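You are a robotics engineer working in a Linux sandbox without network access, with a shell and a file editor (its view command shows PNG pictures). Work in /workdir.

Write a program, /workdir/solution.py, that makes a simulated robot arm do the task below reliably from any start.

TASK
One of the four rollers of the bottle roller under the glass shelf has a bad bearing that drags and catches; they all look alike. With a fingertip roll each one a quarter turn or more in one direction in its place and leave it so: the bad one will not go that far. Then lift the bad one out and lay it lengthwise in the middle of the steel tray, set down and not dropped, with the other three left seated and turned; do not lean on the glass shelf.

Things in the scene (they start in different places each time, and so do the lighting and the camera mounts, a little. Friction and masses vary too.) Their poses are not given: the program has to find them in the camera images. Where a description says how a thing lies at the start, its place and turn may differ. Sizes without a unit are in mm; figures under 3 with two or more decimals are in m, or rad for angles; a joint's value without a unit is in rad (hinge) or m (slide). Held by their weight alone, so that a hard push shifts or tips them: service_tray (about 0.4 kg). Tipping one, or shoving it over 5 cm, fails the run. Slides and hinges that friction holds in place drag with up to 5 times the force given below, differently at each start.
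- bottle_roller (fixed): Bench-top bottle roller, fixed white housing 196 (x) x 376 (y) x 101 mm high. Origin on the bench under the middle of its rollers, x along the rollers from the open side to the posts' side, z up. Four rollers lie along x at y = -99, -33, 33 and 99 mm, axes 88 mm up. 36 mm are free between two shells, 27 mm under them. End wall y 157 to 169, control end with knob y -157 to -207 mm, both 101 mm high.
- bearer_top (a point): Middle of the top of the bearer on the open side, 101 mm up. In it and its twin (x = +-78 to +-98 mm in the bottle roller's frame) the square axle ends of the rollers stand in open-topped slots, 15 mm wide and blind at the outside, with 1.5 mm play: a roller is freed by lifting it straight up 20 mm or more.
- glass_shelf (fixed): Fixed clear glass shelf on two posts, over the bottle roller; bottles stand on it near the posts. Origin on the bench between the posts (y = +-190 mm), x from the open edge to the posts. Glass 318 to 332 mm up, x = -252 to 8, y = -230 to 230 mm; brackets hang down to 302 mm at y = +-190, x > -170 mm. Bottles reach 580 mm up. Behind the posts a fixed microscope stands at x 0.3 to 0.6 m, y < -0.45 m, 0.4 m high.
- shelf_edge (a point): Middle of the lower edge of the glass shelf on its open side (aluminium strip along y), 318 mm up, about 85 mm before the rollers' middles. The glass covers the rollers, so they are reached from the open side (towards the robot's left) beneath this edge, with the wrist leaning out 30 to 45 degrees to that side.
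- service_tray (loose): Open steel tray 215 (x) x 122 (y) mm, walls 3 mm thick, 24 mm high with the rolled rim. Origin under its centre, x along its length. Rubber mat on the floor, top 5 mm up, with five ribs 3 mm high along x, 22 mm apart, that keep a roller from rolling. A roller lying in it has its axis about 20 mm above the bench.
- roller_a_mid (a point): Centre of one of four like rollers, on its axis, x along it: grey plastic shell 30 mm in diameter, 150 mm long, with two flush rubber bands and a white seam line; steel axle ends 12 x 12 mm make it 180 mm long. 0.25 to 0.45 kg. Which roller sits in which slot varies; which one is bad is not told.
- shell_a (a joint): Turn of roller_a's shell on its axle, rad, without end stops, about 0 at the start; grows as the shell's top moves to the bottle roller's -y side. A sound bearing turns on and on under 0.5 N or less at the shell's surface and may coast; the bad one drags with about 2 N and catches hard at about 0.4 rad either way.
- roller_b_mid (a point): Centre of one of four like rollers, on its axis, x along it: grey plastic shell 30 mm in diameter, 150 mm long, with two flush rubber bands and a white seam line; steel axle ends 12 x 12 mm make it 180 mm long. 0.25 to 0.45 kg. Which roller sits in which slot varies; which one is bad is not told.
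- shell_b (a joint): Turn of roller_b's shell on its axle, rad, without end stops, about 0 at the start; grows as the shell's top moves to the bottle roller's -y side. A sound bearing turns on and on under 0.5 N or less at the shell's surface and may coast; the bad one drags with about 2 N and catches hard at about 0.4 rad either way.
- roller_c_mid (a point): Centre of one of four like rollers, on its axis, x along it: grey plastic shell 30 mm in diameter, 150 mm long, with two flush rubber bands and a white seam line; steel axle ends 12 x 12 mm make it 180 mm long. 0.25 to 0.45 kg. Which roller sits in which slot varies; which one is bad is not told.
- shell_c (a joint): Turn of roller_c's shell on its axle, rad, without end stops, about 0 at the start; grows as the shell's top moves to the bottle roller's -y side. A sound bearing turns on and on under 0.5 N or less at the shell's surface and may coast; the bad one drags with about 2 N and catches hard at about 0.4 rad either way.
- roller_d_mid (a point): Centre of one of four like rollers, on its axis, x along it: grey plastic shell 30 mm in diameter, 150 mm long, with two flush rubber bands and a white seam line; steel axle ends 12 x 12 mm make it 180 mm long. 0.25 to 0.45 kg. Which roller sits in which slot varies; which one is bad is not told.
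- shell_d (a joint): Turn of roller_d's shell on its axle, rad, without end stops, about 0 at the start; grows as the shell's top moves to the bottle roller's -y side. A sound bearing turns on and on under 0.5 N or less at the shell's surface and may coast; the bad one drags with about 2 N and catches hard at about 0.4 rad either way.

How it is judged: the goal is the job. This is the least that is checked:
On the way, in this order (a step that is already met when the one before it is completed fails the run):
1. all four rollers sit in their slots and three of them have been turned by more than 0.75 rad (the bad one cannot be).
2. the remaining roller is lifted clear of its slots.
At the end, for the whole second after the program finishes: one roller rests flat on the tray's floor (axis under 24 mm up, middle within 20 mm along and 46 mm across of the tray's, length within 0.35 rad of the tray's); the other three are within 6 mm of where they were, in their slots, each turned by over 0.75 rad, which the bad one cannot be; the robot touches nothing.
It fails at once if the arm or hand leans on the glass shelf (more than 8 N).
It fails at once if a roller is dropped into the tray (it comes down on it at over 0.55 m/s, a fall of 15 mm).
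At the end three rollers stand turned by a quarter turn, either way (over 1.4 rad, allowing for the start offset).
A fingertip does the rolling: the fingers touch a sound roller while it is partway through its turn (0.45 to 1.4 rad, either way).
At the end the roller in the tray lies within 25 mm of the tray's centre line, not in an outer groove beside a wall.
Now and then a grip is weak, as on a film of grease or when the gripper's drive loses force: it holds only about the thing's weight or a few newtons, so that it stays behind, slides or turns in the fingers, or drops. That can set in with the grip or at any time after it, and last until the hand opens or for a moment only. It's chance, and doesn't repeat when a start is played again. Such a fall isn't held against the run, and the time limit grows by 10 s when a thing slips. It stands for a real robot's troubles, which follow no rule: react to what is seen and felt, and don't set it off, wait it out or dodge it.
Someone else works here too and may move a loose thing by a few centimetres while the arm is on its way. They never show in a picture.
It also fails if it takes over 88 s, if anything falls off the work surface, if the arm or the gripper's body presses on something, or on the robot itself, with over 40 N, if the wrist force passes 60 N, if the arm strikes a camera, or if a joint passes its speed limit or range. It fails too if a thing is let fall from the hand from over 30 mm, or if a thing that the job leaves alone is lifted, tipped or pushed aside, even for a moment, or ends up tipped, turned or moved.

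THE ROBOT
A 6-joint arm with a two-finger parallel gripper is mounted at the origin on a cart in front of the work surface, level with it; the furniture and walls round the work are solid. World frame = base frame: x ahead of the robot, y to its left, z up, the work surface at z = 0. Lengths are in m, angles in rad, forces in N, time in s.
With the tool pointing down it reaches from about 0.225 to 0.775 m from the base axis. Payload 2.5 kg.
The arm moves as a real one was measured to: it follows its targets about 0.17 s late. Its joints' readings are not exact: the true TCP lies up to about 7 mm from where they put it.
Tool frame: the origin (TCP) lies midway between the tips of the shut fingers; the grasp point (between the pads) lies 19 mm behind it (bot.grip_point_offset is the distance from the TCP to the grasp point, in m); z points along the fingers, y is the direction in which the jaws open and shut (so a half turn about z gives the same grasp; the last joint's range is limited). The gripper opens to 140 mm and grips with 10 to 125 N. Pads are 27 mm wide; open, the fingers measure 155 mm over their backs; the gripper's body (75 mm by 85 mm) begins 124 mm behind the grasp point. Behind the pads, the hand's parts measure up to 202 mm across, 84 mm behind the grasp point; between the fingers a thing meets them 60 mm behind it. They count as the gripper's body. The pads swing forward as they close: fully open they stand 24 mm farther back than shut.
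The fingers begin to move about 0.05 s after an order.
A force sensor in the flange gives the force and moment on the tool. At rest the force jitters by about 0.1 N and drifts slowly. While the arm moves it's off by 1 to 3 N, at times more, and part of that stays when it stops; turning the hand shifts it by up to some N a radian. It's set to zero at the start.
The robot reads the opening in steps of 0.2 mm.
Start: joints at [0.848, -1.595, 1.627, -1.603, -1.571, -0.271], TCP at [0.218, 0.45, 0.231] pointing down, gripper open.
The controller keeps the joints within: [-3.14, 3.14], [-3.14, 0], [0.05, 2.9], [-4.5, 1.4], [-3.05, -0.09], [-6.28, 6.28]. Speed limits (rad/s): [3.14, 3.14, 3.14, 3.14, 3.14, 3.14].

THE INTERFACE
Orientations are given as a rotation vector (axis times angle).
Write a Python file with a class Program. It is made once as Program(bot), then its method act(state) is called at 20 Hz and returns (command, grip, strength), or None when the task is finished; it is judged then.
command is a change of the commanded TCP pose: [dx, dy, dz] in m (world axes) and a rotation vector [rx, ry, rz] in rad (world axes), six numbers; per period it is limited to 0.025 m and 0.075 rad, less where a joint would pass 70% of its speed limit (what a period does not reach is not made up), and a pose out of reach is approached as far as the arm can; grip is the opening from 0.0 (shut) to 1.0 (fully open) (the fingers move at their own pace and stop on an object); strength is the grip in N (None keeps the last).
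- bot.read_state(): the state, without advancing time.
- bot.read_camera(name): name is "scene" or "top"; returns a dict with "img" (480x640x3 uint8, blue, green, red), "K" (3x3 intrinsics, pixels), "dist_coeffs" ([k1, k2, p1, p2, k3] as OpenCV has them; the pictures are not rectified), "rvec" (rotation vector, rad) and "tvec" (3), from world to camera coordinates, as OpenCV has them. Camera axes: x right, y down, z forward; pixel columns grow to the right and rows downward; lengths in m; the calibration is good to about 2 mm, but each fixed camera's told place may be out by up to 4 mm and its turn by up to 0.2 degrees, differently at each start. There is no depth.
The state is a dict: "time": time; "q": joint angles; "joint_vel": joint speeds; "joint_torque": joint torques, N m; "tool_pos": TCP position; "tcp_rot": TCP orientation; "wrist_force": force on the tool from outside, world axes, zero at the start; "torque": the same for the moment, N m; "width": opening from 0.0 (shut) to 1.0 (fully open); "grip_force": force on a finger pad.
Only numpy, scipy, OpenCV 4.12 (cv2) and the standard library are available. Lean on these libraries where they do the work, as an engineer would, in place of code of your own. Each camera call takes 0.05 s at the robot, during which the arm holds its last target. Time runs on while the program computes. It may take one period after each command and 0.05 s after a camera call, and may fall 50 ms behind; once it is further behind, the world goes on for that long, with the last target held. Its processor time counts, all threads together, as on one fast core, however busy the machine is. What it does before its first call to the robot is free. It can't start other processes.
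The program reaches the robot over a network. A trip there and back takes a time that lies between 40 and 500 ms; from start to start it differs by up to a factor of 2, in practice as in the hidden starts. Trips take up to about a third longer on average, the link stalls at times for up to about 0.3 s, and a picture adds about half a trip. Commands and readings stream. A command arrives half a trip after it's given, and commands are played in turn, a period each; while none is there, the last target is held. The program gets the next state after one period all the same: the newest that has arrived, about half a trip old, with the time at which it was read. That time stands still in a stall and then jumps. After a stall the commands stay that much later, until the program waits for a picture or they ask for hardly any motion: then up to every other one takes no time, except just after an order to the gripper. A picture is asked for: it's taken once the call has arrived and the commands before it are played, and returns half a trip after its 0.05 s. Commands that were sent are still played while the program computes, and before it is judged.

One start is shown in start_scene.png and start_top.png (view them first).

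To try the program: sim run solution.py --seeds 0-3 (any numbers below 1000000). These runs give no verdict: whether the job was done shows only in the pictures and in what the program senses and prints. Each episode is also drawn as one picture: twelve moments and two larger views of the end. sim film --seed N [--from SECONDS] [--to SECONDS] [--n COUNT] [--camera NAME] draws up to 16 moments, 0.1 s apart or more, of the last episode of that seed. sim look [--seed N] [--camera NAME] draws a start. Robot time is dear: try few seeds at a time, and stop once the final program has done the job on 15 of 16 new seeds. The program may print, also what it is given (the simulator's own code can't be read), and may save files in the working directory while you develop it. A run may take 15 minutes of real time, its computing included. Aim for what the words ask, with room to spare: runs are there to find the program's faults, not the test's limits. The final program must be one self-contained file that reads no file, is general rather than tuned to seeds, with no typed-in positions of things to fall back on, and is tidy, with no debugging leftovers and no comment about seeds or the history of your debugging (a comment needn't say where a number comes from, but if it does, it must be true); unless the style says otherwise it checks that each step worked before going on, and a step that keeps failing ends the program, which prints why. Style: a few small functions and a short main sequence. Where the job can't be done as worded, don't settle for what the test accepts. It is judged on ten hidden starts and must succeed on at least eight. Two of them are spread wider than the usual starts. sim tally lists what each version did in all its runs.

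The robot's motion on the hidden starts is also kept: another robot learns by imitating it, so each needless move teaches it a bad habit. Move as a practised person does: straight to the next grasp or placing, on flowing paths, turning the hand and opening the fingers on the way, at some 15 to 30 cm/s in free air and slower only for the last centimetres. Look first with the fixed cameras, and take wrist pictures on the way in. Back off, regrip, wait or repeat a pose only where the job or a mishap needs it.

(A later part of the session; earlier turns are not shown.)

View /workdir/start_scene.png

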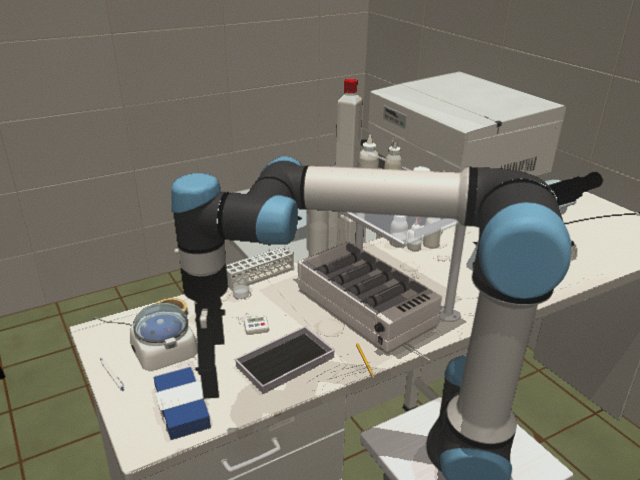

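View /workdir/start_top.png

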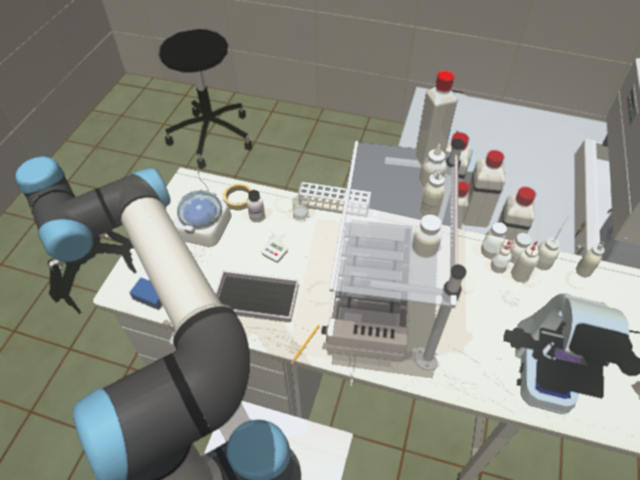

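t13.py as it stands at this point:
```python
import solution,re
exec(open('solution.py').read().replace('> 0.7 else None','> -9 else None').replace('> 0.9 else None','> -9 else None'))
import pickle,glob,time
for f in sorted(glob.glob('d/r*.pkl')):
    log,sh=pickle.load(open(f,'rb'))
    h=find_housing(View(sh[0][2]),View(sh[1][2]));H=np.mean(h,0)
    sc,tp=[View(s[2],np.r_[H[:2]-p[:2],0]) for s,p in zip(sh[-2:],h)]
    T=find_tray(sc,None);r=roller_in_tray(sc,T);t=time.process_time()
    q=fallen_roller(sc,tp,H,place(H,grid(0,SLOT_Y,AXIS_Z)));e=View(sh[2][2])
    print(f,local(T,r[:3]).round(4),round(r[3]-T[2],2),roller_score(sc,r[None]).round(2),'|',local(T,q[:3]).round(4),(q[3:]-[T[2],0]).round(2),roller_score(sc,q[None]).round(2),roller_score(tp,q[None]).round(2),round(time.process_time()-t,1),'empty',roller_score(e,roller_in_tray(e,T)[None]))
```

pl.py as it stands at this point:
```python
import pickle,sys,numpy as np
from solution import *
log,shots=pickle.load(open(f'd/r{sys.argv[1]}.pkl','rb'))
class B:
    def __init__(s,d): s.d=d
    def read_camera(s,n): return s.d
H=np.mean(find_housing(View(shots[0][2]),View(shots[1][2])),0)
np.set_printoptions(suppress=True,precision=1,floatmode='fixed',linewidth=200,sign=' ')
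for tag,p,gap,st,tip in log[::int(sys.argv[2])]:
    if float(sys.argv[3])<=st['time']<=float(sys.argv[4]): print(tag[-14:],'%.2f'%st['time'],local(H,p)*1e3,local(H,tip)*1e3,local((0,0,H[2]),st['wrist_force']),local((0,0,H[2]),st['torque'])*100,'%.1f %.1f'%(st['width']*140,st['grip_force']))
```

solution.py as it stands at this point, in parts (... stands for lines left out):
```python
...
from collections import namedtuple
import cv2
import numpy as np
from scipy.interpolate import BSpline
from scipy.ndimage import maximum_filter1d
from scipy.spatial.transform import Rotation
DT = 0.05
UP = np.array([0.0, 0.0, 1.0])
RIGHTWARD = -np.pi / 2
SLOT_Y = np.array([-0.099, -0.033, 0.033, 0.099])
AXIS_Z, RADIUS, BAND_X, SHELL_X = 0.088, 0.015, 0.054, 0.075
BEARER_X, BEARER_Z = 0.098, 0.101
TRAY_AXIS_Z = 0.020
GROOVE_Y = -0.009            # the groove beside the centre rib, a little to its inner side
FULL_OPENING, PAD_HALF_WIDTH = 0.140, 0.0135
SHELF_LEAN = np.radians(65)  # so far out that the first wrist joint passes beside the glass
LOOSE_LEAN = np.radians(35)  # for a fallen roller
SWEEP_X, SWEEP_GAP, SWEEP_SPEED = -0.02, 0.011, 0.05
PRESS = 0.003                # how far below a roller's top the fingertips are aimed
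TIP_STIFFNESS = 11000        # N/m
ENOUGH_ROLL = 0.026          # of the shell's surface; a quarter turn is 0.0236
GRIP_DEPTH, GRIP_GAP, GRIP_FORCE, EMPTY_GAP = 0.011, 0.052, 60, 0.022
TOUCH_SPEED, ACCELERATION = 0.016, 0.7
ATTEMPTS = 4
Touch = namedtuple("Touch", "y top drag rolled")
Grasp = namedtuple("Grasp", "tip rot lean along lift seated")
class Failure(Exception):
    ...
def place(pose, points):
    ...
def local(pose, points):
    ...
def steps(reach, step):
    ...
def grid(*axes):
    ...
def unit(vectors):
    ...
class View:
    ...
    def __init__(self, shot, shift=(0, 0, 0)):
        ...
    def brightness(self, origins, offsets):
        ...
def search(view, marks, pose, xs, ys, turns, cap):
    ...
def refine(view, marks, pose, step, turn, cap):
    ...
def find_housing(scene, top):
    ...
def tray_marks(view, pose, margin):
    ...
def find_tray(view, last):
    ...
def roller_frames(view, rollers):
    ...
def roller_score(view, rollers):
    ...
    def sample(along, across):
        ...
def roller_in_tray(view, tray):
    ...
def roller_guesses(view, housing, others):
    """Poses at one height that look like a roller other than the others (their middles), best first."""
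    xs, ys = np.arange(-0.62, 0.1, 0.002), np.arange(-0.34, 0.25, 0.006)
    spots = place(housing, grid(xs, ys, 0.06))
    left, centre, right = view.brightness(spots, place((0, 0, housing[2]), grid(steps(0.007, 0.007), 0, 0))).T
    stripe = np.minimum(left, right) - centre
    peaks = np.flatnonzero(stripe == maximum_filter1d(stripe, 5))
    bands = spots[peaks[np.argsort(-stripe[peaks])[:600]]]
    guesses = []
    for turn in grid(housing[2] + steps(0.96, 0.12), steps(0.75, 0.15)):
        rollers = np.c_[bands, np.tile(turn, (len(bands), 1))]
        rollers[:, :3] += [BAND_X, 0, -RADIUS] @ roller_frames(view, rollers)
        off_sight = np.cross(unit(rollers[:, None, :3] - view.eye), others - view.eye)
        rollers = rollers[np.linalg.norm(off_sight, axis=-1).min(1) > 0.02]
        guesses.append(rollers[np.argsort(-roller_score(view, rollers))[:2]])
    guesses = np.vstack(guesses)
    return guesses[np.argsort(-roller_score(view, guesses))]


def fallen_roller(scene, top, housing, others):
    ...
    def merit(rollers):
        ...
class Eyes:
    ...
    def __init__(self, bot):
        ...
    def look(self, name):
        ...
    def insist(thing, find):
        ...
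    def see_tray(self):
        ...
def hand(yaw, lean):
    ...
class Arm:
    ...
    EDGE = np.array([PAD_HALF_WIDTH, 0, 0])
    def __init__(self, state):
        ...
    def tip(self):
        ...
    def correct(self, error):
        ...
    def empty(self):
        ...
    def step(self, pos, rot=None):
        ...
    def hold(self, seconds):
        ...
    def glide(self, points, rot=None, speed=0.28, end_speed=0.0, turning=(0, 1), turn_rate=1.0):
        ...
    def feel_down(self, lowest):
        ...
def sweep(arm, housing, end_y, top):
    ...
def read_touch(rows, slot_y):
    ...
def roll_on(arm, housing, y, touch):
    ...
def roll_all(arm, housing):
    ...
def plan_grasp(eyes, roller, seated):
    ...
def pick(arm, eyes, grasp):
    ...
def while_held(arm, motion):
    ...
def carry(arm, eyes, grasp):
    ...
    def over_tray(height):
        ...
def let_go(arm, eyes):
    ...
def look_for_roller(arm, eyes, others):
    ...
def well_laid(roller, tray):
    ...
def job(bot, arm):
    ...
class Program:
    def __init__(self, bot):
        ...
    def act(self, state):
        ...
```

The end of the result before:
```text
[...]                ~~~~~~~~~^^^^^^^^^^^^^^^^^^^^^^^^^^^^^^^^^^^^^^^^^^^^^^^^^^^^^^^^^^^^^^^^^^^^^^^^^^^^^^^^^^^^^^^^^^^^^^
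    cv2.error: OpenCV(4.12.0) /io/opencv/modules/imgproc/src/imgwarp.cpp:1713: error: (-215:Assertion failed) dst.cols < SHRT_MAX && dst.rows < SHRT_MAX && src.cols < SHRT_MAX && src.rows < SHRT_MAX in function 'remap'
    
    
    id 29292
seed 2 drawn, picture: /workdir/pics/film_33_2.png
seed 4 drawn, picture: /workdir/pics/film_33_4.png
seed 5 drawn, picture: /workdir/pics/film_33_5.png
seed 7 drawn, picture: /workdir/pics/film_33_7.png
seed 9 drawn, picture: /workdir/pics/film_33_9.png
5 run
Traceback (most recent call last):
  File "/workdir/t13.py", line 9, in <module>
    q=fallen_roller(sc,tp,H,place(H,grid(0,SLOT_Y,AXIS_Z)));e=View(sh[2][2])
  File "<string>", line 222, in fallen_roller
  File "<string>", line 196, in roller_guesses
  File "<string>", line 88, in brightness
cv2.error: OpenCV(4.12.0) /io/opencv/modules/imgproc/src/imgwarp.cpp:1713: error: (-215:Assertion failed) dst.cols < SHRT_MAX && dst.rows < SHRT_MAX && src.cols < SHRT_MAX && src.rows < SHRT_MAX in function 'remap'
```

```bash
cd /workdir; sed -i 's/np.arange(-0.34, 0.25, 0.006)/np.arange(-0.34, 0.25, 0.007)/' solution.py; mkdir -p d/old; for n in 28615 32840 29752 29292; do mv d/r$n.pkl d/old/; done; OMP_NUM_THREADS=1 python3 t13.py; cp d/old/* d/; sim film --seed 4 --from 11.7 --to 13.2 --n 12 --camera top; python3 pl.py 32840 2 11 17;python3 pl.py 28615 2 11 14
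```

```text
d/r29247.pkl [ 0.002 -0.012  0.02 ] 0.0 [1.62] | [ 0.0016 -0.0092  0.0223] [0.01 0.01] [1.55] [1.77] 1.0 empty [0.40535745]
d/r29786.pkl [ 0.    -0.012  0.02 ] 0.0 [1.8] | [ 0.001  -0.007   0.0148] [-0.01 -0.01] [1.82] [1.67] 1.0 empty [0.5142031]
d/r30029.pkl [ 0.    -0.012  0.02 ] 0.0 [1.77] | [ 0.0019 -0.0078  0.0163] [ 0.01 -0.  ] [1.78] [1.74] 1.0 empty [0.367555]
d/r30610.pkl [ 0.004 -0.012  0.02 ] 0.0 [1.74] | [ 0.0051 -0.0047  0.0206] [-0.   -0.02] [1.69] [1.85] 0.9 empty [0.38989687]
d/r32451.pkl [ 0.002 -0.015  0.02 ] 0.0 [1.85] | [ 0.0027 -0.0123  0.0186] [0.01 0.01] [1.89] [1.75] 1.0 empty [0.46027038]
d/r32639.pkl [ 0.006 -0.006  0.02 ] 0.0 [1.83] | [ 0.0053 -0.0064  0.0206] [-0.02 -0.01] [1.84] [1.83] 1.1 empty [0.4423148]
picture: /workdir/pics/part_0_4.png
pick 11.09 [ -0.0 -33.0  97.9] [ -1.8 -42.1 118.3] [-2.7  0.2 -3.9] [ 19.3 199.7  -2.8] 52.0 0.0
pick 11.19 [  0.0 -33.0  84.6] [ -0.6 -36.0 114.5] [-2.5 -0.1 -3.4] [ 17.3 193.4  -5.2] 52.0 0.0
pick 11.28 [  0.0 -33.0  78.0] [ -0.2 -33.9 107.8] [-3.1 -1.1 -3.9] [ 13.9 191.4 -11.3] 52.0 0.0
pick 11.38 [  0.0 -33.0  77.0] [ -0.1 -33.2  96.4] [-3.1 -0.7 -4.1] [ 12.3 200.6 -13.5] 52.0 0.0
pick 11.67 [  0.0 -33.0  77.0] [  0.0 -33.1  78.1] [-2.9 -0.5 -3.9] [ 12.8 202.3 -13.8] 52.0 0.0
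pick 11.78 [  0.0 -33.0  77.0] [  0.0 -33.0  77.3] [-2.5 -0.9 -4.1] [ 10.7 201.4 -15.2] 35.9 0.0
while_held 11.87 [  0.0 -33.0  80.4] [  0.1 -32.9  77.4] [-3.3 -1.8 -0.6] [ -2.6 121.5 -43.4] 26.8 59.4
while_held 11.97 [  0.0 -33.0  90.6] [  0.1 -32.9  77.4] [-2.9 -1.6 -1.2] [  1.3 129.8 -39.6] 26.8 59.4
while_held 12.07 [  0.0 -33.0 104.5] [ -0.1 -33.2  78.2] [-3.0 -0.8 -8.9] [ 16.5 328.0 -12.7] 26.8 59.0
while_held 12.17 [ -1.8 -33.0 112.7] [ -0.1 -33.3  82.6] [-2.6  0.0 -8.8] [  25.7  328.7    0.0] 26.8 59.0
while_held 12.27 [ -9.9 -33.0 116.6] [ -0.1 -33.2  92.4] [-3.0 -0.3 -7.5] [ 16.5 311.2 -14.2] 26.8 59.0
while_held 12.37 [-25.5 -33.0 117.0] [ -0.6 -33.1 103.2] [-1.8 -0.2 -7.1] [ 15.9 297.1 -13.1] 26.8 59.0
while_held 12.47 [-47.9 -33.0 117.0] [ -4.1 -33.1 110.7] [-2.1 -0.2 -7.3] [ 14.7 288.8 -14.9] 26.8 59.0
while_held 12.57 [-72.5 -33.0 117.0] [-14.3 -33.0 114.7] [-1.2 -1.2 -7.3] [ 15.3 292.5 -13.1] 26.8 59.0
while_held 12.67 [-97.2 -33.0 117.0] [-29.0 -32.9 115.6] [-0.4 -0.8 -7.8] [ 14.2 299.3 -12.3] 26.8 59.0
while_held 12.78 [-121.9  -33.1  117.0] [-52.1 -32.5 115.9] [-1.6 -0.5 -6.7] [ 13.3 301.8 -13.0] 26.8 59.0
while_held 12.88 [-146.4  -34.8  116.9] [-75.7 -32.4 116.0] [-2.9 -0.8 -8.1] [ 15.3 307.8 -14.0] 29.2 13.8
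while_held 12.97 [-170.8  -38.8  116.7] [-98.0 -32.1 116.4] [-1.8 -1.2 -4.5] [ 14.9 201.9 -11.5] 34.0 0.0
while_held 13.07 [-194.7  -44.8  116.3] [-122.4  -32.6  116.5] [-1.3 -0.5 -8.1] [ 16.6 318.1 -17.6] 24.1 61.6
while_held 13.17 [-218.1  -52.7  115.9] [-147.1  -34.9  116.0] [-3.1 -0.6 -7.8] [ 21.5 287.1  -5.8] 24.1 60.6
while_held 13.28 [-240.8  -62.2  115.4] [-173.4  -39.4  115.8] [-2.2 -0.3 -7.6] [ 26.0 288.7  -3.7] 24.1 60.8
while_held 13.38 [-262.8  -73.3  114.8] [-197.2  -45.6  115.5] [-2.9 -0.5 -7.0] [ 29.8 290.3  -5.3] 24.1 60.9
while_held 13.47 [-284.1  -85.6  114.1] [-220.5  -53.7  115.0] [-2.8 -0.1 -6.7] [ 32.4 318.4  -5.9] 24.1 59.9
while_held 13.57 [-305.0  -98.7  112.8] [-243.1  -63.4  114.5] [-2.5 -0.8 -7.4] [ 37.4 316.8  -8.3] 24.1 60.3
while_held 13.68 [-325.7 -111.7  109.7] [-265.1  -74.6  114.0] [-2.3 -0.4 -7.9] [ 40.0 314.5  -8.2] 24.1 60.3
while_held 13.78 [-345.9 -124.3  103.5] [-286.4  -86.9  113.1] [-2.5 -0.1 -7.2] [ 44.7 312.9  -8.2] 24.1 60.3
while_held 13.87 [-361.4 -134.0   93.8] [-305.7  -98.6  111.6] [-2.3 -0.5 -7.0] [ 46.4 308.3 -11.8] 24.1 60.3
while_held 13.97 [-369.7 -139.1   82.2] [-328.0 -112.4  107.6] [-3.0  0.0 -7.3] [ 47.3 305.1 -14.8] 24.1 60.2
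while_held 14.07 [-372.0 -140.6   72.5] [-346.6 -124.1  100.8] [-3.6 -1.0 -7.4] [ 46.6 312.6 -22.2] 24.1 60.3
while_held 14.17 [-372.2 -140.7   69.0] [-359.3 -132.2   92.2] [-4.0 -1.3 -6.9] [ 46.6 316.8 -24.6] 24.1 60.3
while_held 14.44 [-372.1 -140.7   65.9] [-371.6 -140.4   71.0] [-2.8 -0.1 -8.3] [ 54.1 323.5 -13.2] 24.1 60.2
while_held 14.54 [-372.0 -140.5   56.6] [-372.0 -140.7   69.4] [-2.6 -0.0 -7.0] [ 53.1 313.3 -13.5] 24.1 60.2
while_held 14.65 [-371.9 -140.4   41.2] [-372.2 -140.6   67.6] [-2.9  0.4 -6.6] [ 53.2 301.1 -11.6] 24.1 60.1
while_held 14.74 [-371.8 -140.4   27.2] [-372.2 -140.6   62.8] [-3.3  0.0 -6.5] [ 52.0 297.4 -12.0] 24.1 60.2
while_held 14.84 [-371.8 -140.4   19.5] [-372.2 -140.4   53.1] [-2.6  0.1 -6.6] [ 50.5 298.6 -11.0] 24.1 60.2
while_held 14.95 [-371.8 -140.4   18.0] [-372.0 -140.4   38.9] [-2.8  0.2 -8.1] [ 51.7 316.9 -13.7] 24.1 60.3
while_held 15.04 [-371.8 -140.4   18.0] [-371.9 -140.5   28.4] [-3.9 -0.2 -7.2] [ 43.6 287.9 -16.7] 24.1 60.3
while_held 15.14 [-371.8 -140.4   17.7] [-371.8 -140.5   21.7] [-3.5 -0.2 -5.7] [ 36.9 222.5 -19.3] 24.1 63.7
let_go/hold 15.24 [-371.8 -140.4   20.3] [-371.8 -140.4   20.1] [-8.6 -2.7 15.9] [ -77.2 -333.6 -108.1] 24.1 66.8
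let_go/hold 15.26 [-371.8 -140.4   20.3] [-371.8 -140.4   20.1] [-8.4 -3.0 16.7] [ -85.4 -366.3 -114.8] 24.1 66.8
let_go/hold 15.44 [-371.8 -140.4   20.3] [-371.8 -140.4   20.4] [-4.5 -2.5  7.1] [ -45.4 -138.6  -85.5] 24.1 66.1
let_go/glide 15.55 [-371.8 -140.4   21.1] [-371.8 -140.4   20.5] [-2.6 -0.4 -1.4] [ 23.3 107.2 -18.4] 28.2 10.2
let_go/glide 15.64 [-371.8 -140.4   27.5] [-371.8 -140.3   20.2] [-2.6 -0.2 -4.0] [ 37.3 199.7 -12.4] 43.8 0.0
let_go/glide 15.75 [-371.8 -140.4   40.3] [-371.8 -140.4   20.3] [-2.8 -0.5 -4.3] [ 37.3 200.5 -12.5] 43.9 0.0
let_go/glide 15.84 [-371.8 -140.4   59.5] [-371.8 -140.4   21.4] [-2.9  0.0 -4.9] [ 37.6 207.7 -13.5] 43.9 0.0
let_go/glide 15.95 [-371.8 -140.4   81.5] [-371.7 -140.4   27.1] [-2.9 -0.6 -5.6] [ 39.5 211.2 -13.4] 43.9 0.0
let_go/glide 16.04 [-371.8 -140.4   97.5] [-371.8 -140.4   37.0] [-2.9 -0.2 -5.5] [ 40.1 213.4 -11.6] 43.9 0.0
let_go/glide 16.15 [-371.8 -140.4  107.1] [-371.9 -140.3   55.2] [-2.0 -0.0 -4.4] [ 39.5 205.5 -10.9] 43.9 0.0
let_go/glide 16.25 [-371.8 -140.4  110.3] [-372.0 -140.1   74.6] [-2.1 -0.4 -4.1] [ 36.8 196.4 -11.1] 43.9 0.0
r_roller/glide 16.56 [-374.9 -140.1  111.8] [-371.9 -140.2  107.9] [-2.7  0.3 -4.4] [ 38.1 195.7 -11.7] 43.9 0.0
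r_roller/glide 16.67 [-384.0 -139.7  116.4] [-371.9 -140.3  109.7] [-3.0 -0.3 -4.4] [ 37.0 199.3 -14.2] 48.1 0.0
r_roller/glide 16.77 [-398.6 -140.9  124.9] [-373.2 -140.2  110.8] [-1.7 -0.5 -3.9] [ 36.7 198.3 -10.9] 52.0 0.0
r_roller/glide 16.86 [-417.8 -145.8  137.9] [-377.7 -140.0  113.3] [-1.6 -0.2 -4.5] [ 37.6 199.7 -10.9] 52.0 0.0
r_roller/glide 16.96 [-438.0 -155.4  154.1] [-387.1 -140.0  118.3] [-1.9  0.1 -4.8] [ 40.3 203.2  -6.9] 52.0 0.0
pick 11.03 [   0.0   99.0  109.8] [ -1.5  82.3 118.6] [-0.9  0.6  0.2] [   5.2  171.2   13.2] 52.0 0.0
pick 11.12 [  0.0  99.0  97.9] [ -0.5  92.7 116.5] [-1.0  0.6  0.2] [   5.4  169.1   13.0] 52.0 0.0
pick 11.22 [  0.0  99.0  84.6] [ -0.1  97.0 112.5] [-0.6  0.6  0.7] [   2.3  165.1    6.2] 52.0 0.0
pick 11.32 [-0.0 99.0 78.0] [ -0.1  98.5 104.1] [-0.5 -0.2  0.3] [   0.6  164.5    4.0] 52.0 0.0
pick 11.43 [  0.0  99.0  77.0] [-0.0 98.9 92.5] [-1.2  0.2 -0.2] [ -0.2 177.1   1.9] 52.0 0.0
pick 11.66 [  0.0  99.0  77.0] [  0.0  98.9  78.3] [-1.0  0.0 -0.2] [ -0.8 175.7   0.9] 52.0 0.0
pick 11.76 [  0.0  99.0  77.0] [  0.0  99.1  77.4] [-3.0 -0.7  1.4] [-31.1 172.3 -63.2] 29.8 1.8
while_held 11.86 [-0.0 99.0 80.5] [  0.0  99.1  77.5] [-1.3 -0.8  3.4] [-21.1  82.4 -36.8] 27.0 59.6
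while_held 11.96 [  0.0  99.0  90.8] [  0.0  99.0  77.4] [-1.0  0.2 -0.2] [   0.4  177.6    0.4] 33.5 0.0
while_held 12.06 [   0.0   99.0  104.8] [  0.0  98.9  79.4] [-0.7  0.1 -1.5] [ -0.3 181.5   1.0] 34.0 0.0
while_held 12.16 [ -1.9  99.0 112.8] [  0.0  98.9  86.5] [-1.2  0.0 -1.3] [ -0.3 178.3   0.7] 34.0 0.0
while_held 12.26 [-10.3  99.0 116.7] [-0.1 99.0 97.2] [-0.3  0.4 -0.5] [ -1.2 171.1   1.0] 34.0 0.0
while_held 12.36 [-26.2  99.0 117.0] [ -1.2  99.1 106.9] [-0.8  0.0 -0.0] [ -0.5 163.6   0.8] 26.2 0.0
r_roller/glide 12.46 [-45.2  95.8 125.7] [ -6.4  99.1 113.1] [ 0.5  0.7  0.1] [ -0.5 160.8   0.6] 1.9 0.0
r_roller/glide 12.56 [-68.4  86.1 135.9] [-17.8  99.0 116.1] [ 0.1  0.3 -0.9] [   0.3  174.9    3.4] 7.9 0.0
r_roller/glide 12.66 [-91.0  72.8 145.6] [-34.2  97.2 121.3] [ 0.2  1.3 -0.5] [   2.4  175.4    8.3] 32.8 0.0
r_roller/glide 12.76 [-112.6   57.7  154.8] [-54.7  91.2 129.6] [-0.1  1.1  0.1] [   3.1  173.8    8.7] 51.8 0.0
r_roller/glide 12.86 [-133.5   41.4  163.6] [-76.9  80.7 139.0] [-1.8  0.7 -0.4] [   1.8  174.1    5.5] 52.0 0.0
r_roller/glide 12.96 [-153.9   24.3  172.0] [-98.9  67.3 148.4] [-0.5  1.2 -0.3] [   1.5  174.4    3.6] 52.0 0.0
r_roller/glide 13.06 [-173.9    6.5  180.3] [-120.4   52.1  157.4] [-0.6  0.8 -0.2] [ -0.3 172.8   2.5] 52.0 0.0
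r_roller/glide 13.16 [-193.5  -11.7  188.3] [-141.2   35.6  166.1] [-0.8  1.0 -0.5] [   0.3  172.7    1.0] 52.0 0.0
r_roller/glide 13.26 [-212.8  -30.3  196.2] [-161.4   18.3  174.5] [-2.4  0.2 -0.1] [ -0.4 173.0   2.3] 52.0 0.0
r_roller/glide 13.36 [-231.8  -49.2  203.9] [-181.3    0.4  182.7] [-1.0  0.5 -0.8] [ -0.0 172.0   2.1] 52.0 0.0
r_roller/glide 13.46 [-250.7  -68.4  211.6] [-200.8  -18.0  190.7] [-0.5  0.6 -0.1] [   0.1  174.0    1.7] 52.0 0.0
r_roller/glide 13.56 [-269.3  -87.9  219.1] [-220.1  -36.7  198.5] [-1.1  0.4 -0.8] [ -0.7 176.8   2.8] 52.0 0.0
r_roller/glide 13.66 [-287.8 -107.5  226.5] [-239.0  -55.7  206.3] [-0.8  0.5 -0.5] [   0.2  176.0    0.5] 52.0 0.0
r_roller/glide 13.76 [-306.1 -127.3  233.9] [-257.6  -75.1  213.9] [-0.4  0.4 -1.1] [  1.6 170.9  -0.6] 52.0 0.0
r_roller/glide 13.86 [-324.3 -147.2  241.1] [-276.0  -94.6  221.5] [-0.4  0.5 -1.5] [   4.4  167.5    1.0] 52.0 0.0
r_roller/glide 13.96 [-342.3 -167.3  248.4] [-294.2 -114.4  228.9] [-1.7  0.3 -0.0] [   4.9  159.3    0.8] 52.0 0.0
```

View /workdir/pics/part_0_4.png

```bash
cd /workdir; cat > t15.py <<'E'
from solution import *
import pickle,sys,v
ims=[]
for n in sys.argv[1:]:
    log,sh=pickle.load(open(f'd/r{n}.pkl','rb'))
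    h=find_housing(View(sh[0][2]),View(sh[1][2]));H=np.mean(h,0)
    i=[k for k,s in enumerate(sh) if s[0]=='top'][1]; S=sh[i-1:i+1]
    sc,tp=[View(s[2],np.r_[H[:2]-p[:2],0]) for s,p in zip(S,h)]
    y=local(H,[l for l in log if 'held' in l[0]][0][1])[1];bad=np.abs(SLOT_Y-y).argmin()
    q=fallen_roller(sc,tp,H,np.delete(place(H,grid(0,SLOT_Y,AXIS_Z)),bad,0));row=[]
    if q is not None: print(n,local(H,q[:3]).round(4),(q[3:]-[H[2],0]).round(2),roller_score(sc,q[None]).round(2),roller_score(tp,q[None]).round(2))
    for s,p,(x,y) in zip(S,h,((190,220),(190,190))):
        im=cv2.resize(s[2]['img'][y:y+180,x:x+270],None,fx=3,fy=3,interpolation=cv2.INTER_CUBIC);im=(255*(im/255)**.7).astype('u1')
        if q is not None:
          for e in(-.09,0,.09):
            u=(v.proj(s[2],q[:3]+e*roller_frames(sc,q[None])[0,0]-np.r_[H[:2]-p[:2],0])-[x,y]+.5)*3;cv2.circle(im,tuple(u.astype(int).tolist()),3,(0,0,255),-1)
        row.append(im)
    ims.append(np.hstack(row))
cv2.imwrite('pics/z.png',np.vstack(ims))
E
python3 t15.py 28615 32840 29752 29292
```

View /workdir/pics/z.png

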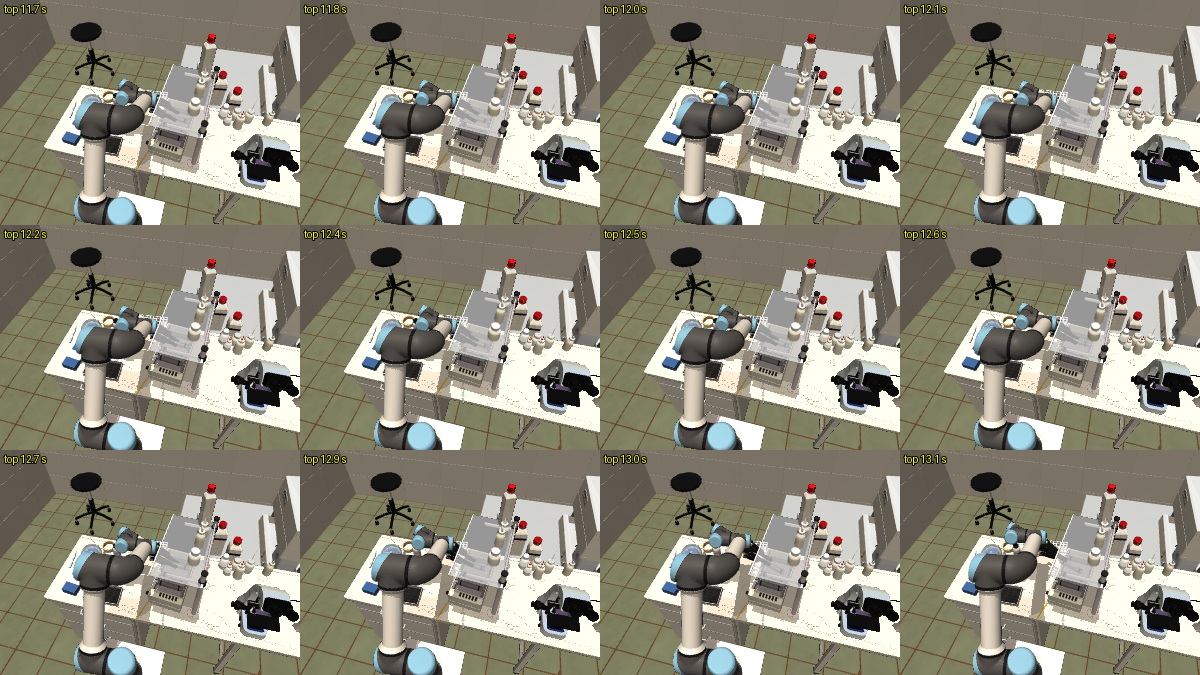

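```text
28615 [-0.055  -0.187   0.0915] [-0.2  -0.33] [0.96] [1.2]
32840 [-0.3453 -0.1348  0.0235] [-0.16 -0.08] [1.82] [1.65]
29752 [-0.1868  0.0397  0.018 ] [-0.29 -0.  ] [1.82] [1.03]
29292 [-0.2496 -0.0684  0.0289] [-0.   0.2] [1.93] [1.78]
```

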